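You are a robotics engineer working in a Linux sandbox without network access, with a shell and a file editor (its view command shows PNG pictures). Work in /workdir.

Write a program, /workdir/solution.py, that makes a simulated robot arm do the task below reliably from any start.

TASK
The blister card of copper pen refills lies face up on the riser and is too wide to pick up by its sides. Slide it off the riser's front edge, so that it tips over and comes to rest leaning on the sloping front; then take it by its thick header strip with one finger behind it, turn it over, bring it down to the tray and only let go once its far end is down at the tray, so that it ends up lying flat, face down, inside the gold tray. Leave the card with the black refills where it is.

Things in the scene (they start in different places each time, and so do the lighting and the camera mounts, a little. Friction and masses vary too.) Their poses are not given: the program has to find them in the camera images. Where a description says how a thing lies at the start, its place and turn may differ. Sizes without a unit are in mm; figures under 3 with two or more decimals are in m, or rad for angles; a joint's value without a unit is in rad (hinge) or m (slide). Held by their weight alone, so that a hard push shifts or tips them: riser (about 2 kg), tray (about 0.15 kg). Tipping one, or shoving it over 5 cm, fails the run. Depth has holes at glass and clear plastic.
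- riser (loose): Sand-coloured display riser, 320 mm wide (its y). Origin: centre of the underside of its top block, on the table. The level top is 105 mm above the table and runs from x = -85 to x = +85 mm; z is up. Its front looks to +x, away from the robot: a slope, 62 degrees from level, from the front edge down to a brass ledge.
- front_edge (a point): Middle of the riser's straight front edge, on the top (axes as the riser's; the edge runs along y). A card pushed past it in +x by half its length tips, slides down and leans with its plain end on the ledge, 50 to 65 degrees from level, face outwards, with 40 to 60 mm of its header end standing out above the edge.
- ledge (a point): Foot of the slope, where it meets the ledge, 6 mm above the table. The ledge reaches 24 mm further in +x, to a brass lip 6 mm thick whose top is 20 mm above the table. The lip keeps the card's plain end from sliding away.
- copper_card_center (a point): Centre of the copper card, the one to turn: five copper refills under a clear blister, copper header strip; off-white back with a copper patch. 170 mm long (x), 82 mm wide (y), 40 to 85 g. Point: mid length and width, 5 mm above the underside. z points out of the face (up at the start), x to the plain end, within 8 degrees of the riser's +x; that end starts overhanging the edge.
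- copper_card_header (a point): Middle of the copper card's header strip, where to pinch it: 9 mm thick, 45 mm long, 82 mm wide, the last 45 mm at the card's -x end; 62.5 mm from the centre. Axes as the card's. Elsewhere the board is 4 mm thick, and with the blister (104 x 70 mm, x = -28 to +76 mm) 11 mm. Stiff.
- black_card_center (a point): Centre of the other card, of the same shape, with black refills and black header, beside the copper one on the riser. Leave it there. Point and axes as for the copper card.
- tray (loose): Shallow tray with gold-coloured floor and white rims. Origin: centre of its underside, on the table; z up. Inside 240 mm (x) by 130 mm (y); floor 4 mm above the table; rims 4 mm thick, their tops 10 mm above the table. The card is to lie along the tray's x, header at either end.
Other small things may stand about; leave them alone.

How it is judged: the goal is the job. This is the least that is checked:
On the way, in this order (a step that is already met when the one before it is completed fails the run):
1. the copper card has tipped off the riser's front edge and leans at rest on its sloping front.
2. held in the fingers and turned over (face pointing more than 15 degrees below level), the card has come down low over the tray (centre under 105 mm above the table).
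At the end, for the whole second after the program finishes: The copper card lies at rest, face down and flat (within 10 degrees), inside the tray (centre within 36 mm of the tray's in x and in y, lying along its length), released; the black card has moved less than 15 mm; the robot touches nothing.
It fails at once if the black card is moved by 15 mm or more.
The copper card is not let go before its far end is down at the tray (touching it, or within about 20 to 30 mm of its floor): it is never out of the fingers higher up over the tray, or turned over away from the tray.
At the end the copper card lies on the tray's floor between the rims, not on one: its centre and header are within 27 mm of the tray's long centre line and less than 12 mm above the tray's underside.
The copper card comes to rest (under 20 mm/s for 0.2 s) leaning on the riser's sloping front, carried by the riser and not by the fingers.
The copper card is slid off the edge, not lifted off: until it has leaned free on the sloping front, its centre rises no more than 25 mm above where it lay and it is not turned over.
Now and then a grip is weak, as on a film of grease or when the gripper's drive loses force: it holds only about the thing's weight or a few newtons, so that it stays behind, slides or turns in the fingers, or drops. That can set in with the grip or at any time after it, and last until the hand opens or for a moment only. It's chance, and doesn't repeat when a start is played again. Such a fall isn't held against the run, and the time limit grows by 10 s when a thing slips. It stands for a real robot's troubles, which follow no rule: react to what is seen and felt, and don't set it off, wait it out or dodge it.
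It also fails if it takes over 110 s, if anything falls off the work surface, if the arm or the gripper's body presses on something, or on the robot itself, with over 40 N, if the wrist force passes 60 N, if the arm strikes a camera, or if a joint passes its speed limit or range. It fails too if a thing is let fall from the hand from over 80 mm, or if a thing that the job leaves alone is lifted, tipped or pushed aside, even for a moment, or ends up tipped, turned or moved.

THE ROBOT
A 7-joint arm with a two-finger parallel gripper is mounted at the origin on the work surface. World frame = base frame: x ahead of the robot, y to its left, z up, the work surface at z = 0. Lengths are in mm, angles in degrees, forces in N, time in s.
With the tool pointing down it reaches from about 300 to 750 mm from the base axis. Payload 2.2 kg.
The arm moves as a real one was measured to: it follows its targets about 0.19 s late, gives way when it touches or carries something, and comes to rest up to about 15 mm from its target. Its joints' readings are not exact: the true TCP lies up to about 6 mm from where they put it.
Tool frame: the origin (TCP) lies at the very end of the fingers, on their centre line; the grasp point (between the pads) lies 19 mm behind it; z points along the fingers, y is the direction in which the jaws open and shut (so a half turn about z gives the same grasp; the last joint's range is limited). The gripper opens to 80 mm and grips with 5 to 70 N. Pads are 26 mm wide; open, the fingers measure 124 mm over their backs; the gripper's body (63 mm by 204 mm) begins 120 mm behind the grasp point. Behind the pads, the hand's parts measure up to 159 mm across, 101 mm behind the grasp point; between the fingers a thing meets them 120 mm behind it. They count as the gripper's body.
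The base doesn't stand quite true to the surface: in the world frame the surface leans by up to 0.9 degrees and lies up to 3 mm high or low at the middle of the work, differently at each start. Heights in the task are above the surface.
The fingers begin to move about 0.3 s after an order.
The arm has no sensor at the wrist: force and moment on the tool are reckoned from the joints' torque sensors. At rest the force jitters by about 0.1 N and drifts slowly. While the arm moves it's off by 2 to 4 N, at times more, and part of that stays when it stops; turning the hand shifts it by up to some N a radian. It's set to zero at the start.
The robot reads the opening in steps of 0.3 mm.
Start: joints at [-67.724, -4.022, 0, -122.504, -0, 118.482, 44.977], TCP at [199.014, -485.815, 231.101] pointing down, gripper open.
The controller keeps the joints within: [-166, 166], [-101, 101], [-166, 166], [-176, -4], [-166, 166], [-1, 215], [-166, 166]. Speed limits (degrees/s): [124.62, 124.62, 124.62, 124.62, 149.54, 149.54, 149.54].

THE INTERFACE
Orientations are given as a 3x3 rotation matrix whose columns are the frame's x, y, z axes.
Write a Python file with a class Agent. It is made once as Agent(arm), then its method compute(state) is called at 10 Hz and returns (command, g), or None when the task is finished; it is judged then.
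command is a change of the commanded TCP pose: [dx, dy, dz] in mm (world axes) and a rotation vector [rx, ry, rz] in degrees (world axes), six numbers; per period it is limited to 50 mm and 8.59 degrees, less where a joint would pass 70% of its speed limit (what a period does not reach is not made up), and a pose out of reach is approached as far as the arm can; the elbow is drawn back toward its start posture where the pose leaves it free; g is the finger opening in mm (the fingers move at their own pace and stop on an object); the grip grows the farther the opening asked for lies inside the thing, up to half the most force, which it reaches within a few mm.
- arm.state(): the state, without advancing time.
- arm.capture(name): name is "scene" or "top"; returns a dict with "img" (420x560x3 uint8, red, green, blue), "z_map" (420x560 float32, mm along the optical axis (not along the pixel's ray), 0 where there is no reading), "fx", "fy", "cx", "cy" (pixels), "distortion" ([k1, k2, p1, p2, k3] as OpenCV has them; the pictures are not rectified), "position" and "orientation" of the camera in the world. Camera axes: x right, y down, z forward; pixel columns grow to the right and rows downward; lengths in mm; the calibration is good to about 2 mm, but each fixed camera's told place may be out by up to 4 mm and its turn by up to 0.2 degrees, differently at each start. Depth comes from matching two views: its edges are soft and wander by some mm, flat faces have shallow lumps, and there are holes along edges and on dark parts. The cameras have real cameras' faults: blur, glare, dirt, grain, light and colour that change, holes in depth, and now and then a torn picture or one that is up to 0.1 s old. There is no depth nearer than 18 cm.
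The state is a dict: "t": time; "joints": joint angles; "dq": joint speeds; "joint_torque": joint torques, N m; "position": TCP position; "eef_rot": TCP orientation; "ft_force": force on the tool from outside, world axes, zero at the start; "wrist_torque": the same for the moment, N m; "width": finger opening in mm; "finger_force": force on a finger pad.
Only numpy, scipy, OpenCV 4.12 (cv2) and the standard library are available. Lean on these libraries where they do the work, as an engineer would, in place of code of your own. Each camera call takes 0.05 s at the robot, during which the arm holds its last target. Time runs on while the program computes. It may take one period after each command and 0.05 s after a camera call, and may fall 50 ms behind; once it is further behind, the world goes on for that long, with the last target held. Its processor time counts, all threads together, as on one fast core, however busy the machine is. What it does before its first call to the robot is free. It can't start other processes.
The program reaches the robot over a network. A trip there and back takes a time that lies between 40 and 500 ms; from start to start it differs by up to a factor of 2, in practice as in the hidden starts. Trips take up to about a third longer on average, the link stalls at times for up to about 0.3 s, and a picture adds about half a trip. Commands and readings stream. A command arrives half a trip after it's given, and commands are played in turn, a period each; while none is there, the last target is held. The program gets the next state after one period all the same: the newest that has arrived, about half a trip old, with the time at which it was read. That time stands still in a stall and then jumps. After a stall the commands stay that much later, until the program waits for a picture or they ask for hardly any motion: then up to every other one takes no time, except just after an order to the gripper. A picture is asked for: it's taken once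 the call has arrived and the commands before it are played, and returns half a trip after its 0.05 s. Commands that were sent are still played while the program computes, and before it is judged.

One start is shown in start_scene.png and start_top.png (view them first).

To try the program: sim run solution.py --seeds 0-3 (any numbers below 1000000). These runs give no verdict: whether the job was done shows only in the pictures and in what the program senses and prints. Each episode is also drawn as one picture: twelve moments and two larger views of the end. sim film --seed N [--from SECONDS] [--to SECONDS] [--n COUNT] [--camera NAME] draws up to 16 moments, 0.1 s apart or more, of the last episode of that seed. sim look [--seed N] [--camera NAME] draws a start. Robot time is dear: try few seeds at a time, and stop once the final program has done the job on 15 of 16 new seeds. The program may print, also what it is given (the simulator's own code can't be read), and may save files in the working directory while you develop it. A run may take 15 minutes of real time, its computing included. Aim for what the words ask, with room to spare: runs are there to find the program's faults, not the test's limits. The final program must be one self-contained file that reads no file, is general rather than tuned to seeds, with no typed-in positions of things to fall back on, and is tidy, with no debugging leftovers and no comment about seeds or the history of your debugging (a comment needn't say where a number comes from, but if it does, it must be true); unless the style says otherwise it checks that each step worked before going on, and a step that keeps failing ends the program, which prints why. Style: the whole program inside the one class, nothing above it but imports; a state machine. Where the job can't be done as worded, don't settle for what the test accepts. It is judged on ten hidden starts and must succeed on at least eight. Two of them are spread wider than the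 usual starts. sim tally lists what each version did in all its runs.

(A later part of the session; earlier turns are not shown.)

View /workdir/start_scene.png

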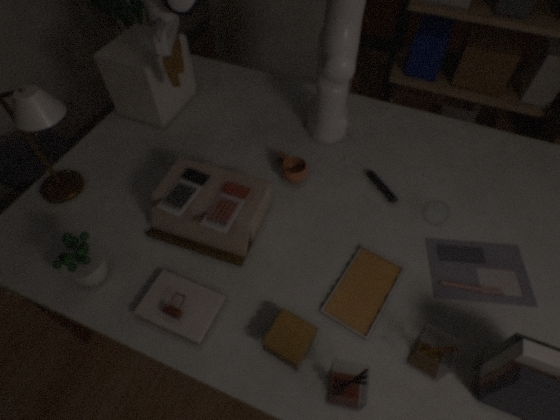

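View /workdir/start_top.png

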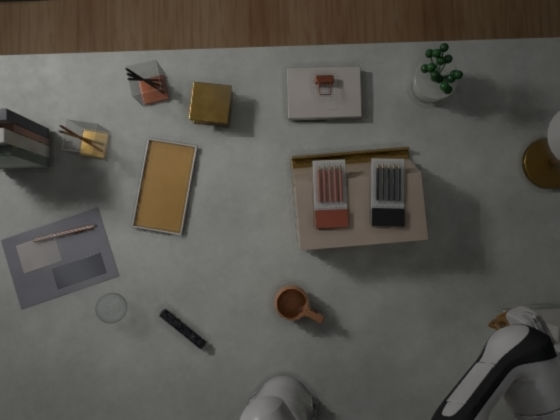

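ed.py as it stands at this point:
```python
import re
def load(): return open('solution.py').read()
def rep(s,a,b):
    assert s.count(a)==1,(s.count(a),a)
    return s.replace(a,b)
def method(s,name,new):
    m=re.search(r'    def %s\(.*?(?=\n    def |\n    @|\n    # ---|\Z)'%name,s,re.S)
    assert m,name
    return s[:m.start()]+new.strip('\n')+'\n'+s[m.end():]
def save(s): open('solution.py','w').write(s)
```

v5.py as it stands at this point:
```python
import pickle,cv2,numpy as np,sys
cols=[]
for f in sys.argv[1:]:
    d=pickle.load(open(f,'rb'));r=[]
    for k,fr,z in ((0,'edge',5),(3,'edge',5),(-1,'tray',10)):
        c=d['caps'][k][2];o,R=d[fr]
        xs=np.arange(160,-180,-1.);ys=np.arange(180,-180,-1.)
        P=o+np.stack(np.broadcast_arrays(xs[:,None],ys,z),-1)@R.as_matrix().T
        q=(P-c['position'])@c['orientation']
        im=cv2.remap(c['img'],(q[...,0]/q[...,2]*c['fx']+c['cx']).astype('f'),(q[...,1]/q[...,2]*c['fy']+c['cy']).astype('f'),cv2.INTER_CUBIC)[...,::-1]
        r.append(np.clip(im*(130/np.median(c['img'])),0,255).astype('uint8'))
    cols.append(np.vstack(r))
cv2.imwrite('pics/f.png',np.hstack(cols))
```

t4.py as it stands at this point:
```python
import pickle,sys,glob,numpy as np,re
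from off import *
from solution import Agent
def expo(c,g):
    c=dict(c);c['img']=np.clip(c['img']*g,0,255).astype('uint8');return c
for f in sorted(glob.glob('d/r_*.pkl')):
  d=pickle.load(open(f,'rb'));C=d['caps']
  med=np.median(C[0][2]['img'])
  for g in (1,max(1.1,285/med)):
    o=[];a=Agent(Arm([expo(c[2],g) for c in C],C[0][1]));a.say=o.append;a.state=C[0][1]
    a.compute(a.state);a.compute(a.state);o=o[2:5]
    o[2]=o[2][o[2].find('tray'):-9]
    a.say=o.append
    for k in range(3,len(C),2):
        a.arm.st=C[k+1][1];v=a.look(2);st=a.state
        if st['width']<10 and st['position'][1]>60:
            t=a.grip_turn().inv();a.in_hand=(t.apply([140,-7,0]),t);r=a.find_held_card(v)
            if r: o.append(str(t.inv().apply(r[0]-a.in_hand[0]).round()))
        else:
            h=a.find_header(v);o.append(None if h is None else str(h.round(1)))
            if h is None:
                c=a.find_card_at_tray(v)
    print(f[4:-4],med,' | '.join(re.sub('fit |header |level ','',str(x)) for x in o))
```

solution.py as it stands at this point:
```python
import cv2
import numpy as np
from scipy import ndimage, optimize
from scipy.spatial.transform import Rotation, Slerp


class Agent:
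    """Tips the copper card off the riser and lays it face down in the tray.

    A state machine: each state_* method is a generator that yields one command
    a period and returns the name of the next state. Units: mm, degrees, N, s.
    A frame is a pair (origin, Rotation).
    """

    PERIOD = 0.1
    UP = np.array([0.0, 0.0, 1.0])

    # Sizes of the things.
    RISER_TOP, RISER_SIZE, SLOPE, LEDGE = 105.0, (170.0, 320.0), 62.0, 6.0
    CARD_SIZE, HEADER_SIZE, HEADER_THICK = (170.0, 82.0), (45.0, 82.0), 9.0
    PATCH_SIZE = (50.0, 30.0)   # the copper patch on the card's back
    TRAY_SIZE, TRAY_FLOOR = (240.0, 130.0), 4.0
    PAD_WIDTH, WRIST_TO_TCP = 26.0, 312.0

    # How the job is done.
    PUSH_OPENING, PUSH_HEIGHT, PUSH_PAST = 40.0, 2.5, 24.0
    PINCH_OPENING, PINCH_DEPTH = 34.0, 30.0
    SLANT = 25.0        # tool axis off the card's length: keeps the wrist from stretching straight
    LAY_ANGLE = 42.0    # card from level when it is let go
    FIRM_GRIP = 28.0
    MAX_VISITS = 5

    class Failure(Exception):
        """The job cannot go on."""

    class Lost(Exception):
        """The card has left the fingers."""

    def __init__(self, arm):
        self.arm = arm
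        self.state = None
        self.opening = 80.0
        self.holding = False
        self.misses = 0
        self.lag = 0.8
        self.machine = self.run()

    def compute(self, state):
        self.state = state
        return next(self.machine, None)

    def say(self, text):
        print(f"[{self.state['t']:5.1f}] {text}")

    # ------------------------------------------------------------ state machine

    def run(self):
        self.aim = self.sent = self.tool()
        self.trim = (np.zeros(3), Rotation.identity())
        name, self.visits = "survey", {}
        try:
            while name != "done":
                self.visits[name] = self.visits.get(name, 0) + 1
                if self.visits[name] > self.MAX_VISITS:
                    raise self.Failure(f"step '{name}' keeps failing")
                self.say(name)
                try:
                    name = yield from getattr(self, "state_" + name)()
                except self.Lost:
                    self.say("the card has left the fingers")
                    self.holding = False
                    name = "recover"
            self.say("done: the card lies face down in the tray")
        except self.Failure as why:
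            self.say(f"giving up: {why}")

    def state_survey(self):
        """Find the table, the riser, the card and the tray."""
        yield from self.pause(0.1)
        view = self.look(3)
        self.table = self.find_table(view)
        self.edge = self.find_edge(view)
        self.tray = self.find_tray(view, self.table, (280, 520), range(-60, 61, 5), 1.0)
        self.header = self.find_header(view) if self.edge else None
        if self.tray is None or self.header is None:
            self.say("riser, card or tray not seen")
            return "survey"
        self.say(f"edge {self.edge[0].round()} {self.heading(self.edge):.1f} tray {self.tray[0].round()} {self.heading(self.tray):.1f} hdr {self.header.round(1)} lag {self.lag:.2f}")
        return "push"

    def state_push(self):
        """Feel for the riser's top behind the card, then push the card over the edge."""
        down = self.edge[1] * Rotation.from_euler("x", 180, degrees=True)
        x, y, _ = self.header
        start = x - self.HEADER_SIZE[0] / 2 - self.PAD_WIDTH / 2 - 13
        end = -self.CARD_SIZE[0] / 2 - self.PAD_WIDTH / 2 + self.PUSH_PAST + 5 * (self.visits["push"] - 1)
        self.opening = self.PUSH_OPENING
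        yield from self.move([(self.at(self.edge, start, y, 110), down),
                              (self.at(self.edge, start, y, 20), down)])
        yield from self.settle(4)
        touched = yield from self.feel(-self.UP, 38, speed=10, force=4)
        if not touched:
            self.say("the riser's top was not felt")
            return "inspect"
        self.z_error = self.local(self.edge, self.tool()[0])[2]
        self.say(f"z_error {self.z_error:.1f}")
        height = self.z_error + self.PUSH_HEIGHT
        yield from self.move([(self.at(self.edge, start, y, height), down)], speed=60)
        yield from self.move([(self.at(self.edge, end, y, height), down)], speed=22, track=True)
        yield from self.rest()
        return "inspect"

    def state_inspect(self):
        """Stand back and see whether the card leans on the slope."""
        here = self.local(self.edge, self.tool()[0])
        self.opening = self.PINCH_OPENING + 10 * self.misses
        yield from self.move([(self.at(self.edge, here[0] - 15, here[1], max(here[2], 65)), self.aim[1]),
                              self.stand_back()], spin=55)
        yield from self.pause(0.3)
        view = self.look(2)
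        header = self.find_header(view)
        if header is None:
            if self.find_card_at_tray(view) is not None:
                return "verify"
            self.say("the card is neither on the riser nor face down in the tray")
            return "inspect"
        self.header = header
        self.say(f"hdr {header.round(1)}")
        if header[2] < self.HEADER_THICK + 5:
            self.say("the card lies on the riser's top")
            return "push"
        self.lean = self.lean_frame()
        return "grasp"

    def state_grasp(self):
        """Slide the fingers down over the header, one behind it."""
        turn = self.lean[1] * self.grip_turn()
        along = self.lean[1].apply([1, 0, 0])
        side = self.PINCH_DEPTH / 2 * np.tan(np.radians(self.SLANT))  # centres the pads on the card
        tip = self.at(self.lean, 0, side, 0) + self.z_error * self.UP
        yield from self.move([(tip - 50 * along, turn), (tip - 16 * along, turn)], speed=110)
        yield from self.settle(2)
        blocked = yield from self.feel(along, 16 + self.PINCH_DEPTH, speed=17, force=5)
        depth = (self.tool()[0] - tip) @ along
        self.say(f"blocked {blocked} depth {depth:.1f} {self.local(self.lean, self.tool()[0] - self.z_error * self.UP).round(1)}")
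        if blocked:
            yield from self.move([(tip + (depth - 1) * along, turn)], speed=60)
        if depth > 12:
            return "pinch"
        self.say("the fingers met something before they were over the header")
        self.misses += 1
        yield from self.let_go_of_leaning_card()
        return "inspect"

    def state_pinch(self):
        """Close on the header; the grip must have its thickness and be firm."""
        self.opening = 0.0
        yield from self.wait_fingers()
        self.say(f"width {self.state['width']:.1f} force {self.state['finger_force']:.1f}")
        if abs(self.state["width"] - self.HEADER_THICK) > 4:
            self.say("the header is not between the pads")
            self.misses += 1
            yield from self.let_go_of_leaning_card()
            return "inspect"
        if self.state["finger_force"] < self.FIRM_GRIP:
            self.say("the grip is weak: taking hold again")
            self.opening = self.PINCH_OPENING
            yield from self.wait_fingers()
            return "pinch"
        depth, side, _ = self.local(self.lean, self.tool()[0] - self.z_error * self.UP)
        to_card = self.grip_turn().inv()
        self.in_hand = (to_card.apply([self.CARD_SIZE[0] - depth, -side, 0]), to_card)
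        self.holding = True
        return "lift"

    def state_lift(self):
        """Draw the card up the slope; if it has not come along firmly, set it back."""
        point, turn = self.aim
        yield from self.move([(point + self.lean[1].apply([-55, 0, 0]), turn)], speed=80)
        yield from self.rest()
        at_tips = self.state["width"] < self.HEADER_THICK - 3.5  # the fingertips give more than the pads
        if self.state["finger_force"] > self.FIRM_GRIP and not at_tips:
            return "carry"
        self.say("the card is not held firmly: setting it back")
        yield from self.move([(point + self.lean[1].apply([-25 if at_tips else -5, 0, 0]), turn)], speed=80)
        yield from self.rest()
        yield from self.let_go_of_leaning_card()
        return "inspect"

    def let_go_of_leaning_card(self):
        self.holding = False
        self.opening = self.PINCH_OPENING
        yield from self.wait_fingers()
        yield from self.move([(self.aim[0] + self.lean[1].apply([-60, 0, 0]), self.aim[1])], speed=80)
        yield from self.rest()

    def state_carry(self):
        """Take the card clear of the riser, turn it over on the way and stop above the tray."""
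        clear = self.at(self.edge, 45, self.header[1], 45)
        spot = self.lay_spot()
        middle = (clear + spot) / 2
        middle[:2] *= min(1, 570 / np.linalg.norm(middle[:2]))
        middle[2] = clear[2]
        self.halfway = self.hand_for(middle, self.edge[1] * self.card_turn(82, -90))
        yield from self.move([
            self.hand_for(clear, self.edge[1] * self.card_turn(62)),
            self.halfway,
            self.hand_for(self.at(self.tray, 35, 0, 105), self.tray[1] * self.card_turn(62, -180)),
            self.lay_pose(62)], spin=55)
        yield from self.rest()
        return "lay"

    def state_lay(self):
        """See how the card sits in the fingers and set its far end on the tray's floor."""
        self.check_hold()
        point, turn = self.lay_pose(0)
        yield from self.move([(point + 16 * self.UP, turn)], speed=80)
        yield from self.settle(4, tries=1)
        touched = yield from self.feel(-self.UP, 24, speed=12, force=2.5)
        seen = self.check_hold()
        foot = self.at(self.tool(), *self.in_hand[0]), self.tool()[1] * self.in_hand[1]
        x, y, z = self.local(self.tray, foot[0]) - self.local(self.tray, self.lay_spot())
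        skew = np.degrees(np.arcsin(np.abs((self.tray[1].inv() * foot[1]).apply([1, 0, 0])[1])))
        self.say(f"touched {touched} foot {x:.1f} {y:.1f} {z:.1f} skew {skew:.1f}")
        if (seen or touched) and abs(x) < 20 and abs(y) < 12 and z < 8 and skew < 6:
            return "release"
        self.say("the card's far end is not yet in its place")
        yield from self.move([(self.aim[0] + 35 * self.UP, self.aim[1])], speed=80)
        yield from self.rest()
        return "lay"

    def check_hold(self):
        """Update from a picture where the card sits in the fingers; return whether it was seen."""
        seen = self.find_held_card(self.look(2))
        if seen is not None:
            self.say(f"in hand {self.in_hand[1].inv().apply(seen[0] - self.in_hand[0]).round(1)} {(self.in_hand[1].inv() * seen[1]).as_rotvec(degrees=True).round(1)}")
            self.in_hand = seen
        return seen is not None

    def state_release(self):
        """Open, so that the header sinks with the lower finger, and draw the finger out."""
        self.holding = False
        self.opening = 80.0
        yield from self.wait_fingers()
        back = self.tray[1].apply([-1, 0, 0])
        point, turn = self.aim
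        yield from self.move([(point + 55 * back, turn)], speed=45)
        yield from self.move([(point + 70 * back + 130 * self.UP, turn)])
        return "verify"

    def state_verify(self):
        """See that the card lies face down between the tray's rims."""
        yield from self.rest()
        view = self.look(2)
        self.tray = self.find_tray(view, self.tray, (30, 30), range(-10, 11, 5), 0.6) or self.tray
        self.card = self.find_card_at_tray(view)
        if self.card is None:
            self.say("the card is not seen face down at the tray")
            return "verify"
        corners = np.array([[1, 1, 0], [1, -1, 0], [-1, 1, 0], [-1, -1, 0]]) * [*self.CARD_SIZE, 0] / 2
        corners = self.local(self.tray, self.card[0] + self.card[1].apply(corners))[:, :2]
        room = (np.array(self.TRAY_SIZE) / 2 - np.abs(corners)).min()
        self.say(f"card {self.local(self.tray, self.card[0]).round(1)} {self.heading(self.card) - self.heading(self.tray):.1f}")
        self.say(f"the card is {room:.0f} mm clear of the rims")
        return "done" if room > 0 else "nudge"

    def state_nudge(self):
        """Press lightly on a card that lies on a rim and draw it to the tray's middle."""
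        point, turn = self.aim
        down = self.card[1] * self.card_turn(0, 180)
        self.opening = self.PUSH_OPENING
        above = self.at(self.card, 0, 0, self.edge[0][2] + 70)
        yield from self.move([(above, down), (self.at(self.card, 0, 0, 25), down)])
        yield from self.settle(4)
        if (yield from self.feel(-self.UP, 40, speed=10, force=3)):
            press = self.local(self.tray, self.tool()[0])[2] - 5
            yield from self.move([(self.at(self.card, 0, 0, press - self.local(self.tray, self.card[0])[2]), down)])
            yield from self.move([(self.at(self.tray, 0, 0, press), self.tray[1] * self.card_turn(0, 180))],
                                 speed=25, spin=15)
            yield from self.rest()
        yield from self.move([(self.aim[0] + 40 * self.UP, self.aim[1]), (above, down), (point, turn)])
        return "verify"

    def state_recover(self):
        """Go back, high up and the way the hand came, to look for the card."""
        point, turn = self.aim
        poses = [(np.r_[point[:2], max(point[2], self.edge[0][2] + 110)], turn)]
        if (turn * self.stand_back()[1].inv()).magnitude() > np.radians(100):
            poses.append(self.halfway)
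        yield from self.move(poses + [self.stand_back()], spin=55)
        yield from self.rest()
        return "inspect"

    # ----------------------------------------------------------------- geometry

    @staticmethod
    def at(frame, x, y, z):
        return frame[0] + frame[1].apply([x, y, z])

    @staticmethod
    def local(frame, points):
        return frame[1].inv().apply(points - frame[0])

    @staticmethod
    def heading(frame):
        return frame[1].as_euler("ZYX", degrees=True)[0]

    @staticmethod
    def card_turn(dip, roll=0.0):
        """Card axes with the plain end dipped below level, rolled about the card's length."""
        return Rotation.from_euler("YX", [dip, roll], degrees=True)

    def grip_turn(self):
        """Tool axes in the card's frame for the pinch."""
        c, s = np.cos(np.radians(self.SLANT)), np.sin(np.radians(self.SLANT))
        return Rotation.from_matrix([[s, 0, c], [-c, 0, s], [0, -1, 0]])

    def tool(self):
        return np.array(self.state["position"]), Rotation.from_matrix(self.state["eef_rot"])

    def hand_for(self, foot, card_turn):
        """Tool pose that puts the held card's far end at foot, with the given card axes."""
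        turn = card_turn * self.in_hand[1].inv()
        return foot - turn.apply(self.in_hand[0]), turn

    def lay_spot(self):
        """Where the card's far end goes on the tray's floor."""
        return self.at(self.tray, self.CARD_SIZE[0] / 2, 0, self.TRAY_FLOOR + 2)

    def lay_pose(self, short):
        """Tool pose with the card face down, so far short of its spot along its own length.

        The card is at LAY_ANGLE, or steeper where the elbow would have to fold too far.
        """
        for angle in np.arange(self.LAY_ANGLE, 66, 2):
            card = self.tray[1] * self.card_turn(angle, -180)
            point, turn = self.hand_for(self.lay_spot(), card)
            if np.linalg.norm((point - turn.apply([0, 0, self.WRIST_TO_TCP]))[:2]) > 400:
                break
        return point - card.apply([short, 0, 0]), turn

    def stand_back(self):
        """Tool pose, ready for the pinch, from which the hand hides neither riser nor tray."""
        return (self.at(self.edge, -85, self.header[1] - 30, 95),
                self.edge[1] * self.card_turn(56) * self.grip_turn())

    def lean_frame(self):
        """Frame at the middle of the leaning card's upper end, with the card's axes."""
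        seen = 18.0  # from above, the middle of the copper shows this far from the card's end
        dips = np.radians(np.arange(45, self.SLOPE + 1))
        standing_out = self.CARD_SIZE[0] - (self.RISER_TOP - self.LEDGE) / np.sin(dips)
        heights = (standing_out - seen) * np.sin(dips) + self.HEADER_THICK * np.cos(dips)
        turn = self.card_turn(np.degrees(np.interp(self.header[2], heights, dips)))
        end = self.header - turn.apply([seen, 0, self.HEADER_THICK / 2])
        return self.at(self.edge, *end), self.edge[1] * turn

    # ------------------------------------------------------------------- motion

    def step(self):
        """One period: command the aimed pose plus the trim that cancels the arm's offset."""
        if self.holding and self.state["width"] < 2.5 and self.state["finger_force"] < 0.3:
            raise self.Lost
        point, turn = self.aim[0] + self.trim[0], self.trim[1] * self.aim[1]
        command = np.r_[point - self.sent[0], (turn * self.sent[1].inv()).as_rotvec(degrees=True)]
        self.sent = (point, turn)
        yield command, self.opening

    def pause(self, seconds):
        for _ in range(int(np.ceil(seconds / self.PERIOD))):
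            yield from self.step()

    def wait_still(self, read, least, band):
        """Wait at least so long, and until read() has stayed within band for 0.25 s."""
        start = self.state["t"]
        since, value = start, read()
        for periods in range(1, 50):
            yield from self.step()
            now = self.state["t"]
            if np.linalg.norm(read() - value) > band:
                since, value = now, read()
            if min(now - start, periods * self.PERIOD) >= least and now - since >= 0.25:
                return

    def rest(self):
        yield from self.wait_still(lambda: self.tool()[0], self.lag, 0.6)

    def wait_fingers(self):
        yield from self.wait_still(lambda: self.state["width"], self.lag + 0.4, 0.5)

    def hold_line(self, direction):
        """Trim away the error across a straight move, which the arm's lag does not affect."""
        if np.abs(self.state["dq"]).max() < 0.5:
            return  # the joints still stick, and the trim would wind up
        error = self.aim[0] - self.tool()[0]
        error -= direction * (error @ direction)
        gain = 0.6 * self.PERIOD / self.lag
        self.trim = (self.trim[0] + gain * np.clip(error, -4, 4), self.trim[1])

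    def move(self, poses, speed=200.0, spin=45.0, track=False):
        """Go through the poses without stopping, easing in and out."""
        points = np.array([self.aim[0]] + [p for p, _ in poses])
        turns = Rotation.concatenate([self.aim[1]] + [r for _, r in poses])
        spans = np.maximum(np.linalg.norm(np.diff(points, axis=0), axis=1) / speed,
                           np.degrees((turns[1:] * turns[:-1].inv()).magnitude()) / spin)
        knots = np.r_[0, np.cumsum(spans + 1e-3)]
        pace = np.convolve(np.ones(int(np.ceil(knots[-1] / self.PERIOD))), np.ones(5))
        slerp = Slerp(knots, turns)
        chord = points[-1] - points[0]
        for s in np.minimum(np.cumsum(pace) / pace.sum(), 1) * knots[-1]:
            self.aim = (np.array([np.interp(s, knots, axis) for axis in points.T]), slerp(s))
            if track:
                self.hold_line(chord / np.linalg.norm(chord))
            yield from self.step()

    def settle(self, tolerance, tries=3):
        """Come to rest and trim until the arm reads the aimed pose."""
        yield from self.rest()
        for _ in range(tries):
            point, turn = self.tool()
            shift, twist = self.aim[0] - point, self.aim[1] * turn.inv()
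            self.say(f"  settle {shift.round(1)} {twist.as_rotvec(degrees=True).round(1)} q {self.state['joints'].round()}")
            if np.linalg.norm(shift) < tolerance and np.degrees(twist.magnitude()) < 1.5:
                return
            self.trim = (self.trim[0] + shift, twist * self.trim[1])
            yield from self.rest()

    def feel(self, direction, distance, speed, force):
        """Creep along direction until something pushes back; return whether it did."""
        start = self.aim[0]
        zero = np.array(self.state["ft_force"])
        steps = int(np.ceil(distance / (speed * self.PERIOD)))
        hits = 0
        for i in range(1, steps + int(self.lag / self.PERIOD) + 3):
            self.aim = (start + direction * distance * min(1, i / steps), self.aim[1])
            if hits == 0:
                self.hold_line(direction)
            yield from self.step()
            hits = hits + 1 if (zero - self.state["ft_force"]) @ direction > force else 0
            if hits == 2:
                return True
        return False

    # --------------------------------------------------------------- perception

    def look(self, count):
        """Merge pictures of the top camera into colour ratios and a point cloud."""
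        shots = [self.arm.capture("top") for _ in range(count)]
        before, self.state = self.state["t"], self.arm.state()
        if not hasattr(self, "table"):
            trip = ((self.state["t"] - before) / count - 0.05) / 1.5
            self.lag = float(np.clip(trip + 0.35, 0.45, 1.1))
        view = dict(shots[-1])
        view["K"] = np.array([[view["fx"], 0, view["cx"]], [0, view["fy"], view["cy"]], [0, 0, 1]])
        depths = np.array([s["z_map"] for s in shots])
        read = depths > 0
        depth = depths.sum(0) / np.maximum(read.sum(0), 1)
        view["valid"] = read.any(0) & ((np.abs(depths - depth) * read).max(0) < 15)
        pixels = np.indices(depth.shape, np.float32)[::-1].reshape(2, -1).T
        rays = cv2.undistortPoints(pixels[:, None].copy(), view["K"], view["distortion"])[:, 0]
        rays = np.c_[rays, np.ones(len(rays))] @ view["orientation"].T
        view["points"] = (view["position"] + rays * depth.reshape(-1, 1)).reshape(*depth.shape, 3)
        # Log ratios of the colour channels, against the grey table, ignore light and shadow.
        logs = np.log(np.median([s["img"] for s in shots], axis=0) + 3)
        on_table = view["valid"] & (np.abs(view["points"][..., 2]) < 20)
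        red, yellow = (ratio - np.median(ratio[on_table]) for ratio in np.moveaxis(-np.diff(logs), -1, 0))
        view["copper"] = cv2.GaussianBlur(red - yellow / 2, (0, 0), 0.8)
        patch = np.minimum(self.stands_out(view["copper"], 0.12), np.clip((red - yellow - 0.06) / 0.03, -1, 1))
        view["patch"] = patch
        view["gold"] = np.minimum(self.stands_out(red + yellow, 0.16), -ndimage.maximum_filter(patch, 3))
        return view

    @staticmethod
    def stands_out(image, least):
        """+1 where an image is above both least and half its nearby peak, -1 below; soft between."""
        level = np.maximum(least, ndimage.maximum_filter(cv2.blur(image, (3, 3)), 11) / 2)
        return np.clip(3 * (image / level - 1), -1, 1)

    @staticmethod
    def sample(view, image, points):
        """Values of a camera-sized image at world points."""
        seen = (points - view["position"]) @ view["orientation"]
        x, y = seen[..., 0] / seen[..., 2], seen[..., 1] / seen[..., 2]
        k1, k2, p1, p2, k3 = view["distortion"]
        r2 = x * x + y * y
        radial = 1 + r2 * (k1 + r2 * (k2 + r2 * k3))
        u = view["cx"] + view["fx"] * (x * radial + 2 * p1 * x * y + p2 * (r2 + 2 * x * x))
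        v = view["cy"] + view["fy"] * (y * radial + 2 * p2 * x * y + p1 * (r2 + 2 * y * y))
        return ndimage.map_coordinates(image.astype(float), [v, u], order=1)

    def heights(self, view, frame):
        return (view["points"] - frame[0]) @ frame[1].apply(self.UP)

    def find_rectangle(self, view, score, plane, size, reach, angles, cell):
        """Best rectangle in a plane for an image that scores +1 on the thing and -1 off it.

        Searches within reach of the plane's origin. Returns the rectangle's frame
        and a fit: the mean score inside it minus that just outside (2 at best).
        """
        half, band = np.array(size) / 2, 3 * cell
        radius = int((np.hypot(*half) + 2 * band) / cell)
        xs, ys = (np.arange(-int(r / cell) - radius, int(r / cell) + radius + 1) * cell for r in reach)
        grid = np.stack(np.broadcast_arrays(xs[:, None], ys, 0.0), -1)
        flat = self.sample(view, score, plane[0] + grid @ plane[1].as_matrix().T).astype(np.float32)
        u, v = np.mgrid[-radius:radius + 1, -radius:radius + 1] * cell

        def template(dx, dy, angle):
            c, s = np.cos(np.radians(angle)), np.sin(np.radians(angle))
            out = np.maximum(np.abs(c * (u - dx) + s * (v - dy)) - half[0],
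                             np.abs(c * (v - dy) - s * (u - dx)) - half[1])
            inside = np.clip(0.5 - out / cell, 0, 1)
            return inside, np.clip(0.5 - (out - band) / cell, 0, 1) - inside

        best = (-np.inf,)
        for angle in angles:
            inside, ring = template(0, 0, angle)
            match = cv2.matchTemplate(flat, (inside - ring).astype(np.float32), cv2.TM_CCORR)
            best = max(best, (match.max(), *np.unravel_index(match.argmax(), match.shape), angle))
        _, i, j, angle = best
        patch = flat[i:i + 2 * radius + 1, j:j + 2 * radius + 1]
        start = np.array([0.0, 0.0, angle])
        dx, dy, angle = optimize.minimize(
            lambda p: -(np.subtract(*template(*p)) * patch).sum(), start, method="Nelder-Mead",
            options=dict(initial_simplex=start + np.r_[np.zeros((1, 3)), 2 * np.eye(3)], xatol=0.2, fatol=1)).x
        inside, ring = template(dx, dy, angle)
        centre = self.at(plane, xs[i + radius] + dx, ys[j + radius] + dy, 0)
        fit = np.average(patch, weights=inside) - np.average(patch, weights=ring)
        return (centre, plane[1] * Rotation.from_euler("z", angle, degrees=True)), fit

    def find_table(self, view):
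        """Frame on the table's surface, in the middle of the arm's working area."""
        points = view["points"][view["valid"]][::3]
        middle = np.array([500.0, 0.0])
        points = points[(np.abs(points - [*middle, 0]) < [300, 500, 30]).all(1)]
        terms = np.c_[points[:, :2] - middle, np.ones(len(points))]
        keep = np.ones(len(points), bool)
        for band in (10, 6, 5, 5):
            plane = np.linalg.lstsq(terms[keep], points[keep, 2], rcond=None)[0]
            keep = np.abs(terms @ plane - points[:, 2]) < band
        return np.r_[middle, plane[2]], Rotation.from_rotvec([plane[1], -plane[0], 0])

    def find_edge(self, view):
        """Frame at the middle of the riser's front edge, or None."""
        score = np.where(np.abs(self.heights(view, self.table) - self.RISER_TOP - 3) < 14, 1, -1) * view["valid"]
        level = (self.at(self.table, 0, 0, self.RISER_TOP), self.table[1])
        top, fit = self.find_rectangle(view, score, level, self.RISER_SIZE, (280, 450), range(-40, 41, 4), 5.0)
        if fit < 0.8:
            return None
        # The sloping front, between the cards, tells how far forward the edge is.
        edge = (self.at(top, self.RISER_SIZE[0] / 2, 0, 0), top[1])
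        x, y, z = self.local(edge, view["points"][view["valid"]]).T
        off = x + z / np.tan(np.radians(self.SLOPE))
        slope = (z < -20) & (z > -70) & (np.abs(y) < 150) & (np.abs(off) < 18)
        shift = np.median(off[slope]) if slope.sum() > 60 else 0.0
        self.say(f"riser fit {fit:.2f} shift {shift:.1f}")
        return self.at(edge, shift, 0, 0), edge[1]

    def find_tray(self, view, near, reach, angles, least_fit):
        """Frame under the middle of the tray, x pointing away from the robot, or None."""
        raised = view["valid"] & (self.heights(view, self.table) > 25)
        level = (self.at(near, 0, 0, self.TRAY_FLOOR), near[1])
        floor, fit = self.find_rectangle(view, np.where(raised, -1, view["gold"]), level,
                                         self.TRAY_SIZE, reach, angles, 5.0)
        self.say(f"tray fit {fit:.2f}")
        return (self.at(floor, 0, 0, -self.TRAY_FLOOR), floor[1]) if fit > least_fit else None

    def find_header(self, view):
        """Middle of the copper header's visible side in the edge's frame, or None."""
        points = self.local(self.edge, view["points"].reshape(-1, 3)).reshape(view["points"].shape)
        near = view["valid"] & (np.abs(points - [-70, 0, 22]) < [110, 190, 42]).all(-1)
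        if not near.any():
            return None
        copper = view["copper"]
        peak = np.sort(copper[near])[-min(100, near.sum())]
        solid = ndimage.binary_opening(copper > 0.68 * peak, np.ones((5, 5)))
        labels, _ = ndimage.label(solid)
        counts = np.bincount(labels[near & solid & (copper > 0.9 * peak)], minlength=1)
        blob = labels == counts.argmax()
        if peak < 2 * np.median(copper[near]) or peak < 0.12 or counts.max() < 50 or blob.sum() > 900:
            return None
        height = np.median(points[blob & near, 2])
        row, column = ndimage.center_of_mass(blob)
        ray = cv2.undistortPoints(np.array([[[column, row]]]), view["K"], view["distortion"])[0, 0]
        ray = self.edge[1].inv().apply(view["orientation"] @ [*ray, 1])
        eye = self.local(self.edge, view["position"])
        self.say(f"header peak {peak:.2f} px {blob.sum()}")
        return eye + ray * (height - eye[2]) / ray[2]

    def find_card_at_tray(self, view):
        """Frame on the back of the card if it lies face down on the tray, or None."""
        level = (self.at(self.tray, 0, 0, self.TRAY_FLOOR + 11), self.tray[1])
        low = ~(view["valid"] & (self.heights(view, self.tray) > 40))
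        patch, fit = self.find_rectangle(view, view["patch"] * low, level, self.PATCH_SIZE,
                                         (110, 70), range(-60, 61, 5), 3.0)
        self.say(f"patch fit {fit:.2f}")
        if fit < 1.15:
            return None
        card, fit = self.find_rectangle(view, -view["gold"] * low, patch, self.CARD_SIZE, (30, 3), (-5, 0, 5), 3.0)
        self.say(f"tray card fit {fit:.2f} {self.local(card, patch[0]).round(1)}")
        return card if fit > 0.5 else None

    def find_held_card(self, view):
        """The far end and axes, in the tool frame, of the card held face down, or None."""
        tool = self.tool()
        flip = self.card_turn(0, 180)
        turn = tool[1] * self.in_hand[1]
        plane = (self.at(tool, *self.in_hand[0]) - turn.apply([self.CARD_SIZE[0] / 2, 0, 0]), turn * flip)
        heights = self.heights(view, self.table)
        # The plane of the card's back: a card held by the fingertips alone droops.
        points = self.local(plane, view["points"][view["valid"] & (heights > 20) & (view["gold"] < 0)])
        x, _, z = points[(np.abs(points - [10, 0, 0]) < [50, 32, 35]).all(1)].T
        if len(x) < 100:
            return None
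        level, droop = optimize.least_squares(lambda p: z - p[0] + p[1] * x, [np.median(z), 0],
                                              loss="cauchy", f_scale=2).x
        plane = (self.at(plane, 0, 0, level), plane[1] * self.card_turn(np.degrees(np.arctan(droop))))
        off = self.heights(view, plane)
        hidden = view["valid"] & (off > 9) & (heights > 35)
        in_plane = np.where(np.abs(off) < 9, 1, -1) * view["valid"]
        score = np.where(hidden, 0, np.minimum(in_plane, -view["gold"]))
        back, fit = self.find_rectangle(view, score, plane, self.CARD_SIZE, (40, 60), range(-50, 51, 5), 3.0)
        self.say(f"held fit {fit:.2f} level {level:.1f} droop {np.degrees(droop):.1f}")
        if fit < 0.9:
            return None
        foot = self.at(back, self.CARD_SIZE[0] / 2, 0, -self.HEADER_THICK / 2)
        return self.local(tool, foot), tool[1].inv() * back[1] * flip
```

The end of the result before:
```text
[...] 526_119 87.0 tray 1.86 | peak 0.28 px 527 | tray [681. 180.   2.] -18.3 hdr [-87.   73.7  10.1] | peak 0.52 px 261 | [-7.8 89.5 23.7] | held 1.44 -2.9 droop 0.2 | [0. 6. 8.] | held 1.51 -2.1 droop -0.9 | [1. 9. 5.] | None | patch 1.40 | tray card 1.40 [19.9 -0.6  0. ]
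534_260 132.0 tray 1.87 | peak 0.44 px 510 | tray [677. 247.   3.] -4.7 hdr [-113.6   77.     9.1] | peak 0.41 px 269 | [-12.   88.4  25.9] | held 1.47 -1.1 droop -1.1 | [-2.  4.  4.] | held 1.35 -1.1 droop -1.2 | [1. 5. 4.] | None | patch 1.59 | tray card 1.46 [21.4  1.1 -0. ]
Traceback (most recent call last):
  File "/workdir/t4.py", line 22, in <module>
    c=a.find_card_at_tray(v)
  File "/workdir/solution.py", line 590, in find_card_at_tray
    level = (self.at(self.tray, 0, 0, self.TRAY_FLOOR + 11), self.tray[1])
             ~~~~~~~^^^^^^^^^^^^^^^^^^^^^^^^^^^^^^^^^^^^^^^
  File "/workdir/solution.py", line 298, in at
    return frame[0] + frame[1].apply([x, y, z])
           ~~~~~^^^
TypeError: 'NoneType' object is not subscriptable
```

```bash
cd /workdir; sed -i 's/285\/med/250\/med/; s/    a.say=o.append$/    a.say=o.append;a.tray=a.tray or d["tray"]/' t4.py; python3 t4.py | cut -c1-420
```

```text
508_194 136.0 tray 1.88 | peak 0.44 px 536 | tray [521. 318.   6.] 20.1 hdr [-93.6 -78.4   9. ] | peak 0.40 px 280 | [-10.8 -69.7  28.1] | held 1.53 -1.7 droop -0.3 | [-3.  2.  6.] | held 1.50 -0.3 droop 1.6 | [0. 2. 7.] | None | patch 1.62 | tray card 1.58 [20.5 -0.4 -0. ]
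508_194 136.0 tray 1.88 | peak 0.42 px 530 | tray [521. 318.   6.] 20.1 hdr [-93.7 -78.4   9. ] | peak 0.38 px 271 | [-10.8 -69.8  28. ] | held 1.51 -1.7 droop -0.3 | [-2.  4.  6.] | held 1.41 -0.3 droop 1.6 | [1. 1. 7.] | None | patch 1.36 | tray card 1.37 [20.4 -0.5  0. ]
526_119 87.0 tray 1.88 | peak 0.47 px 490 | tray [681. 180.   2.] -18.0 hdr [-87.   77.5  10.3] | peak 0.47 px 272 | [-8.5 89.2 24.6] | held 1.46 -2.9 droop 0.2 | [0. 6. 8.] | held 1.51 -2.1 droop -0.9 | [1. 9. 5.] | None | patch 1.56 | tray card 1.64 [20.4  0.7 -0. ]
526_119 87.0 tray 1.89 | peak 0.41 px 545 | tray [681. 180.   2.] -18.2 hdr [-86.8  75.9  10.1] | peak 0.52 px 270 | [-8.2 89.1 24.4] | held 1.46 -2.9 droop 0.2 | [0. 8. 8.] | held 1.51 -2.1 droop -0.9 | [ 1. 10.  5.] | None | patch 1.52 | tray card 1.53 [19.7 -0.2 -0. ]
534_260 132.0 tray 1.87 | peak 0.44 px 510 | tray [677. 247.   3.] -4.7 hdr [-113.6   77.     9.1] | peak 0.41 px 269 | [-12.   88.4  25.9] | held 1.47 -1.1 droop -1.1 | [-2.  4.  4.] | held 1.35 -1.1 droop -1.2 | [1. 5. 4.] | None | patch 1.59 | tray card 1.46 [21.4  1.1 -0. ]
534_260 132.0 tray 1.82 | peak 0.42 px 500 | tray [677. 247.   3.] -4.2 hdr [-113.5   77.1    9.2] | peak 0.41 px 268 | [-12.   88.3  25.9] | held 1.46 -1.1 droop -1.1 | [-2.  4.  4.] | held 1.13 -1.1 droop -1.2 | [8. 6. 4.] | None | patch 1.59 | tray card 1.19 [17.6  0.   0. ]
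561_181 154.0 tray 1.88 | peak 0.42 px 530 | tray [388. 339.   5.] 14.4 hdr [-100.4  -70.2    8.6] | peak 0.37 px 265 | [-10.6 -62.7  28.3] | held 1.51 0.6 droop 0.3 | [6. 1. 4.] | None | patch 1.66 | tray card 1.57 [19.9  0.4 -0. ]
561_181 154.0 tray 1.88 | peak 0.39 px 501 | tray [388. 340.   5.] 14.6 hdr [-100.4  -69.9    8.7] | peak 0.33 px 251 | [-10.8 -63.   29. ] | held 1.52 0.5 droop 0.3 | [6. 1. 4.] | None | patch 1.33 | tray card 1.40 [18.7 -1.2  0. ]
563_79 216.0 tray 1.87 | peak 0.34 px 472 | tray [524. 298.  -2.] 7.1 hdr [-110.8   80.5    8.4] | peak 0.30 px 245 | [-13.1  87.5  31.4] | held 1.44 -14.4 droop 11.2 | [12.  7. 38.] | None | patch 0.00 | peak 0.30 px 240 | [-13.1  63.9  31.3] | peak 0.31 px 244 | [-12.5  64.2  28.7] | held 1.49 -11.4 droop 9.0 | [10.  8. 31.] | held 1.48 5.7 droop -4.6 | [ 19.   2. -10.] | None | patch 1.52 | tray card 1.32 [21.4  0
563_79 216.0 tray 1.86 | peak 0.32 px 455 | tray [524. 298.  -2.] 6.7 hdr [-110.4   80.8    8.4] | peak 0.29 px 226 | [-12.8  87.2  30.8] | held 1.31 -14.4 droop 11.2 | [13.  7. 38.] | peak 0.16 px 599 | [-24.6  67.6  29.5] | peak 0.27 px 226 | [-12.8  64.1  31.1] | peak 0.28 px 236 | [-12.5  64.3  28.7] | held 1.51 -11.4 droop 9.0 | [ 9.  7. 31.] | held 1.47 5.7 droop -4.6 | [ 19.   2. -10.] | None | patch 0.88 | No
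576_142 211.0 tray 1.88 | peak 0.42 px 501 | tray [460. 385.   1.] -7.3 hdr [-95.   66.7   7.1] | peak 0.39 px 258 | [-10.1  73.7  28.2] | held 1.26 6.6 droop 0.7 | [ 2.  1. -1.] | held 1.55 7.1 droop 0.1 | [ 4.  2. -3.] | None | patch 1.57 | tray card 1.57 [20.4  0.3  0. ]
576_142 211.0 tray 1.88 | peak 0.41 px 501 | tray [460. 385.   1.] -7.2 hdr [-95.1  66.8   7. ] | peak 0.37 px 252 | [-10.4  73.8  28.5] | held 1.28 6.6 droop 0.7 | [ 3.  1. -1.] | held 1.52 7.1 droop 0.1 | [ 3.  1. -3.] | None | patch 1.52 | tray card 1.52 [20.4  0.1 -0. ]
576_211 76.0 tray 1.88 | peak 0.50 px 503 | tray [634. 247.  -2.] -14.7 hdr [-99.1 -77.5   8.8] | peak 0.45 px 251 | [ -9.9 -85.2  30. ] | held 1.41 -4.3 droop 2.9 | [ 2. -9. 13.] | None | patch 1.55 | tray card 1.60 [21.   0.9  0. ]
576_211 76.0 tray 1.88 | peak 0.51 px 494 | tray [634. 248.  -2.] -14.6 hdr [-98.9 -77.2   8.8] | peak 0.43 px 248 | [-10.2 -85.4  30.1] | held 1.30 -4.3 droop 2.7 | [ 2. -9. 13.] | None | patch 1.47 | tray card 1.39 [21.2  0.2 -0. ]
583_57 25.0 tray 1.89 | peak 0.69 px 509 | tray [501. 278.   3.] -9.9 hdr [-91.2  71.6   8.7] | peak 0.74 px 241 | [-9.8 84.  27.2] | held 1.49 2.8 droop 1.8 | [0. 6. 4.] | held 1.52 3.4 droop 0.6 | [2. 7. 2.] | None | patch 1.64 | tray card 1.55 [19.7  0.3 -0. ]
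583_57 25.0 tray 1.66 | peak 0.70 px 506 | tray [501. 279.   3.] -10.0 hdr [-91.2  71.6   8.7] | peak 0.54 px 111 | [-9.5 60.8 25.8] | held 1.43 2.8 droop 1.8 | [0. 6. 4.] | held 1.40 3.4 droop 0.6 | [0. 7. 2.] | None | patch 1.44 | tray card 1.23 [20.6 -0.1  0. ]
595_245 118.0 tray 1.88 | peak 0.39 px 480 | tray [615. 204.  -1.] 18.6 hdr [-92.6 -65.2   8.5] | peak 0.36 px 215 | [-11.3 -52.3  27.7] | held 1.51 -5.5 droop 1.3 | [-0.  4. 12.] | held 1.55 -4.3 droop 0.7 | [ 4.  3. 10.] | None | patch 1.51 | tray card 1.49 [20.7 -0.5  0. ]
595_245 118.0 tray 1.80 | peak 0.41 px 488 | tray [616. 205.  -1.] 18.7 hdr [-92.5 -65.2   8.5] | peak 0.39 px 217 | [-11.1 -52.4  27.4] | held 1.47 -5.5 droop 1.3 | [-0.  3. 12.] | held 1.42 -4.3 droop 0.7 | [ 4.  3. 10.] | None | patch 1.35 | tray card 1.38 [20.1 -1.1  0. ]
604_149 163.0 tray 1.89 | peak 0.47 px 506 | tray [427. 298.  -4.] -0.1 hdr [-91.6 -63.8   8.3] | peak 0.40 px 263 | [-11.3 -49.7  29.9] | held 1.52 -0.6 droop 0.0 | [ 5. -3.  5.] | held 1.49 0.9 droop 1.8 | [12. -2.  7.] | None | patch 1.65 | tray card 1.01 [20.8  3.  -0. ] | None | patch 1.68 | tray card 1.14 [20.4  3.  -0. ]
604_149 163.0 tray 1.89 | peak 0.42 px 516 | tray [427. 300.  -4.] -1.6 hdr [-91.9 -64.2   8.2] | peak 0.32 px 255 | [-12.7 -51.4  32. ] | held 1.52 -0.6 droop 0.0 | [ 6. -3.  5.] | held 1.50 0.9 droop 1.8 | [12. -2.  7.] | None | patch 1.62 | tray card 1.00 [19.2  2.5  0. ] | None | patch 1.56 | tray card 1.09 [19.2  2.3 -0. ]
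609_147 151.0 tray 1.87 | peak 0.44 px 499 | tray [517. 318.  -4.] -8.7 hdr [-96.  -71.6   8.3] | peak 0.39 px 242 | [-11.2 -69.   29. ] | held 1.51 -3.0 droop 2.1 | [ 6. 10. 11.] | held 1.54 -2.1 droop 1.4 | [6. 9. 9.] | None | patch 1.64 | tray card 1.56 [20.5  2.4  0. ]
609_147 151.0 tray 1.68 | peak 0.42 px 478 | tray [518. 320.  -4.] -8.7 hdr [-95.6 -71.6   8.4] | peak 0.37 px 242 | [-11.2 -69.   29. ] | held 1.52 -3.0 droop 2.1 | [ 6. 10. 11.] | held 1.44 -2.1 droop 1.4 | [6. 8. 9.] | None | patch 0.40
611_117 92.0 tray 1.88 | peak 0.50 px 482 | tray [595. 219.   4.] 18.7 hdr [-106.   -62.7    8.8] | peak 0.42 px 231 | [-10.9 -44.8  31.1] | held 1.52 2.9 droop 0.8 | [5. 2. 3.] | held 1.48 4.4 droop 1.1 | [7. 1. 2.] | None | patch 1.55 | tray card 1.44 [20.2  1.8  0. ]
611_117 92.0 tray 1.89 | peak 0.49 px 474 | tray [595. 219.   4.] 18.6 hdr [-105.8  -62.3    8.8] | peak 0.41 px 225 | [-10.8 -44.9  31.1] | held 1.50 2.9 droop 0.8 | [5. 2. 3.] | held 1.45 4.4 droop 1.1 | [9. 0. 2.] | None | patch 1.43 | tray card 1.39 [20.2  0.1  0. ]
631_80 111.0 tray 1.85 | peak 0.42 px 478 | tray [534. 370.   1.] 1.5 hdr [-92.  -57.9   9.2] | peak 0.39 px 233 | [-12.8 -44.   31.1] | held 1.52 1.4 droop 2.8 | [ 3. -0.  7.] | held 1.52 2.7 droop 1.3 | [ 6. -1.  4.] | None | patch 1.57 | tray card 1.65 [20.8  1.6 -0. ]
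631_80 111.0 tray 1.75 | peak 0.41 px 473 | tray [533. 372.   1.] 0.0 hdr [-91.9 -58.    9.2] | peak 0.38 px 231 | [-12.8 -43.7  31.2] | held 1.51 1.4 droop 2.8 | [ 3. -0.  7.] | held 1.29 2.7 droop 1.3 | [21. -1.  4.] | None | patch 1.43 | tray card 1.34 [20.6  0.3  0. ]
640_123 164.0 tray 1.88 | peak 0.43 px 487 | tray [511. 180.   3.] -14.4 hdr [-102.4  -71.4    8.9] | peak 0.44 px 484 | [-78.6 -72.9   9. ] | peak 0.37 px 235 | [-10.4 -61.3  27.9] | peak 0.37 px 234 | [ -9.9 -61.5  25.8] | held 1.51 -0.4 droop 0.6 | [0. 4. 6.] | held 1.58 0.5 droop -1.3 | [0. 4. 2.] | None | patch 1.60 | tray card 1.56 [19.4  0.   0. ]
640_123 164.0 tray 1.88 | peak 0.45 px 492 | tray [511. 180.   3.] -14.6 hdr [-102.4  -71.4    8.9] | peak 0.45 px 487 | [-78.7 -72.9   9. ] | peak 0.39 px 235 | [-10.2 -61.3  27.6] | peak 0.39 px 233 | [ -9.7 -61.8  25.5] | held 1.51 -0.4 droop 0.6 | [1. 4. 6.] | held 1.55 0.5 droop -1.3 | [-0.  4.  2.] | None | patch 1.53 | tray card 1.50 [20.5  0.2  0. ]
```

```bash
cd /workdir; python3 - <<'E'
from ed import *
s=load()
s=rep(s,"counts.max() < 50 or blob.sum() > 900","counts.max() < 50 or not 140 < blob.sum() < 900")
s=rep(s,"self.lay_pose(62)], spin=55)","self.lay_pose(62)], speed=230, spin=62)")
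save(s)
E
python3 v5.py d/r_640_123.pkl d/r_604_149.pkl d/r_631_80.pkl
cat > fB.py <<'E'
_B=Agent
class Agent(_B):
    def state_lay(s):
        s.opening=30.; yield from s.pause(2); s.opening=0.; yield from s.pause(1.5)
        return (yield from super().state_lay())
E
F='survey|riser fit|tray fit|peak 0|printed|settle'; cat solution.py hook.py fB.py > devB.py; sim run devB.py --seeds 14-15 | grep -v -E "$F"
```

View /workdir/pics/f.png

```text
seed 14: ran (55.12 s, 0.74 s of it while the program computed)
  peaks (forces smoothed over 0.04 s; joint_speed as a share of its limit): {'wrist_N': 8.05, 'joint_speed': 0.54}
    [  1.2] edge [ 520. -242.  112.] 6.2 tray [583. 176.   5.] -10.8 hdr [-97.8  66.8   8.8] lag 0.59
    [  1.2] push
    [  9.7] z_error -3.3
    [ 15.0] inspect
    [ 18.5] hdr [-10.2  72.1  26.3]
    [ 18.5] grasp
    [ 26.1] blocked False depth 28.1 [28.1  6.6  0.7]
    [ 26.1] pinch
    [ 27.3] width 7.5 force 34.9
    [ 27.3] lift
    [ 29.8] carry
    [ 35.1] lay
    [ 39.5] held fit 1.65 level -14.3 droop 15.2
    [ 39.5] in hand [10.1  1.3 44.3] [ -0.4 -14.9   2.9]
    [ 46.8] held fit 1.52 level 6.0 droop 1.1
    [ 46.8] in hand [ 3.2 -1.   0.1] [ 0.  -1.1 -1.3]
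    [ 46.8] touched True foot 1.4 -3.9 -4.2 skew 0.7
    [ 46.8] release
    [ 51.5] verify
    [ 53.6] patch fit 1.61
    [ 53.6] tray card fit 1.62 [20.1  0.5 -0. ]
    [ 53.6] card [ 4.4 -4.2 15. ] -2.3
    [ 53.6] the card is 16 mm clear of the rims
    [ 53.6] done: the card lies face down in the tray
    /workdir/d/r_520_242.pkl
seed 15: ran (70.59 s, 0.55 s of it while the program computed)
  peaks (forces smoothed over 0.04 s; joint_speed as a share of its limit): {'wrist_N': 9.16, 'joint_speed': 0.53}
    [  1.1] edge [ 554. -154.  107.] -7.8 tray [545. 308.   8.] -4.4 hdr [-98.9  69.6   7.2] lag 0.57
    [  1.1] push
    [  9.3] z_error -3.8
    [ 14.9] inspect
    [ 18.4] hdr [-10.2  81.2  25.9]
    [ 18.4] grasp
    [ 25.7] blocked False depth 27.9 [27.9  6.8  1.5]
    [ 25.7] pinch
    [ 26.9] width 7.5 force 35.0
    [ 26.9] lift
    [ 29.1] carry
    [ 37.2] lay
    [ 40.2] the card has left the fingers
    [ 40.2] recover
    [ 45.9] inspect
    [ 47.6] patch fit 1.58
    [ 47.6] tray card fit 1.38 [20.2 -1.1 -0. ]
    [ 47.6] verify
    [ 49.0] patch fit 1.60
    [ 49.0] tray card fit 1.38 [19.5 -1.1 -0. ]
    [ 49.0] card [ -6.9 -20.3  15. ] -3.0
    [ 49.0] the card is -1 mm clear of the rims
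    [ 49.0] nudge
    [ 66.0] verify
    [ 69.0] patch fit 1.61
    [ 69.0] tray card fit 1.71 [20.3 -0.2 -0. ]
    [ 69.0] card [ -1.8 -12.3  15. ] -2.7
    [ 69.0] the card is 8 mm clear of the rims
    [ 69.0] done: the card lies face down in the tray
    /workdir/d/r_554_154.pkl
seed 14 drawn, picture: /workdir/pics/film_25_14.png
seed 15 drawn, picture: /workdir/pics/film_25_15.png
2 run
```

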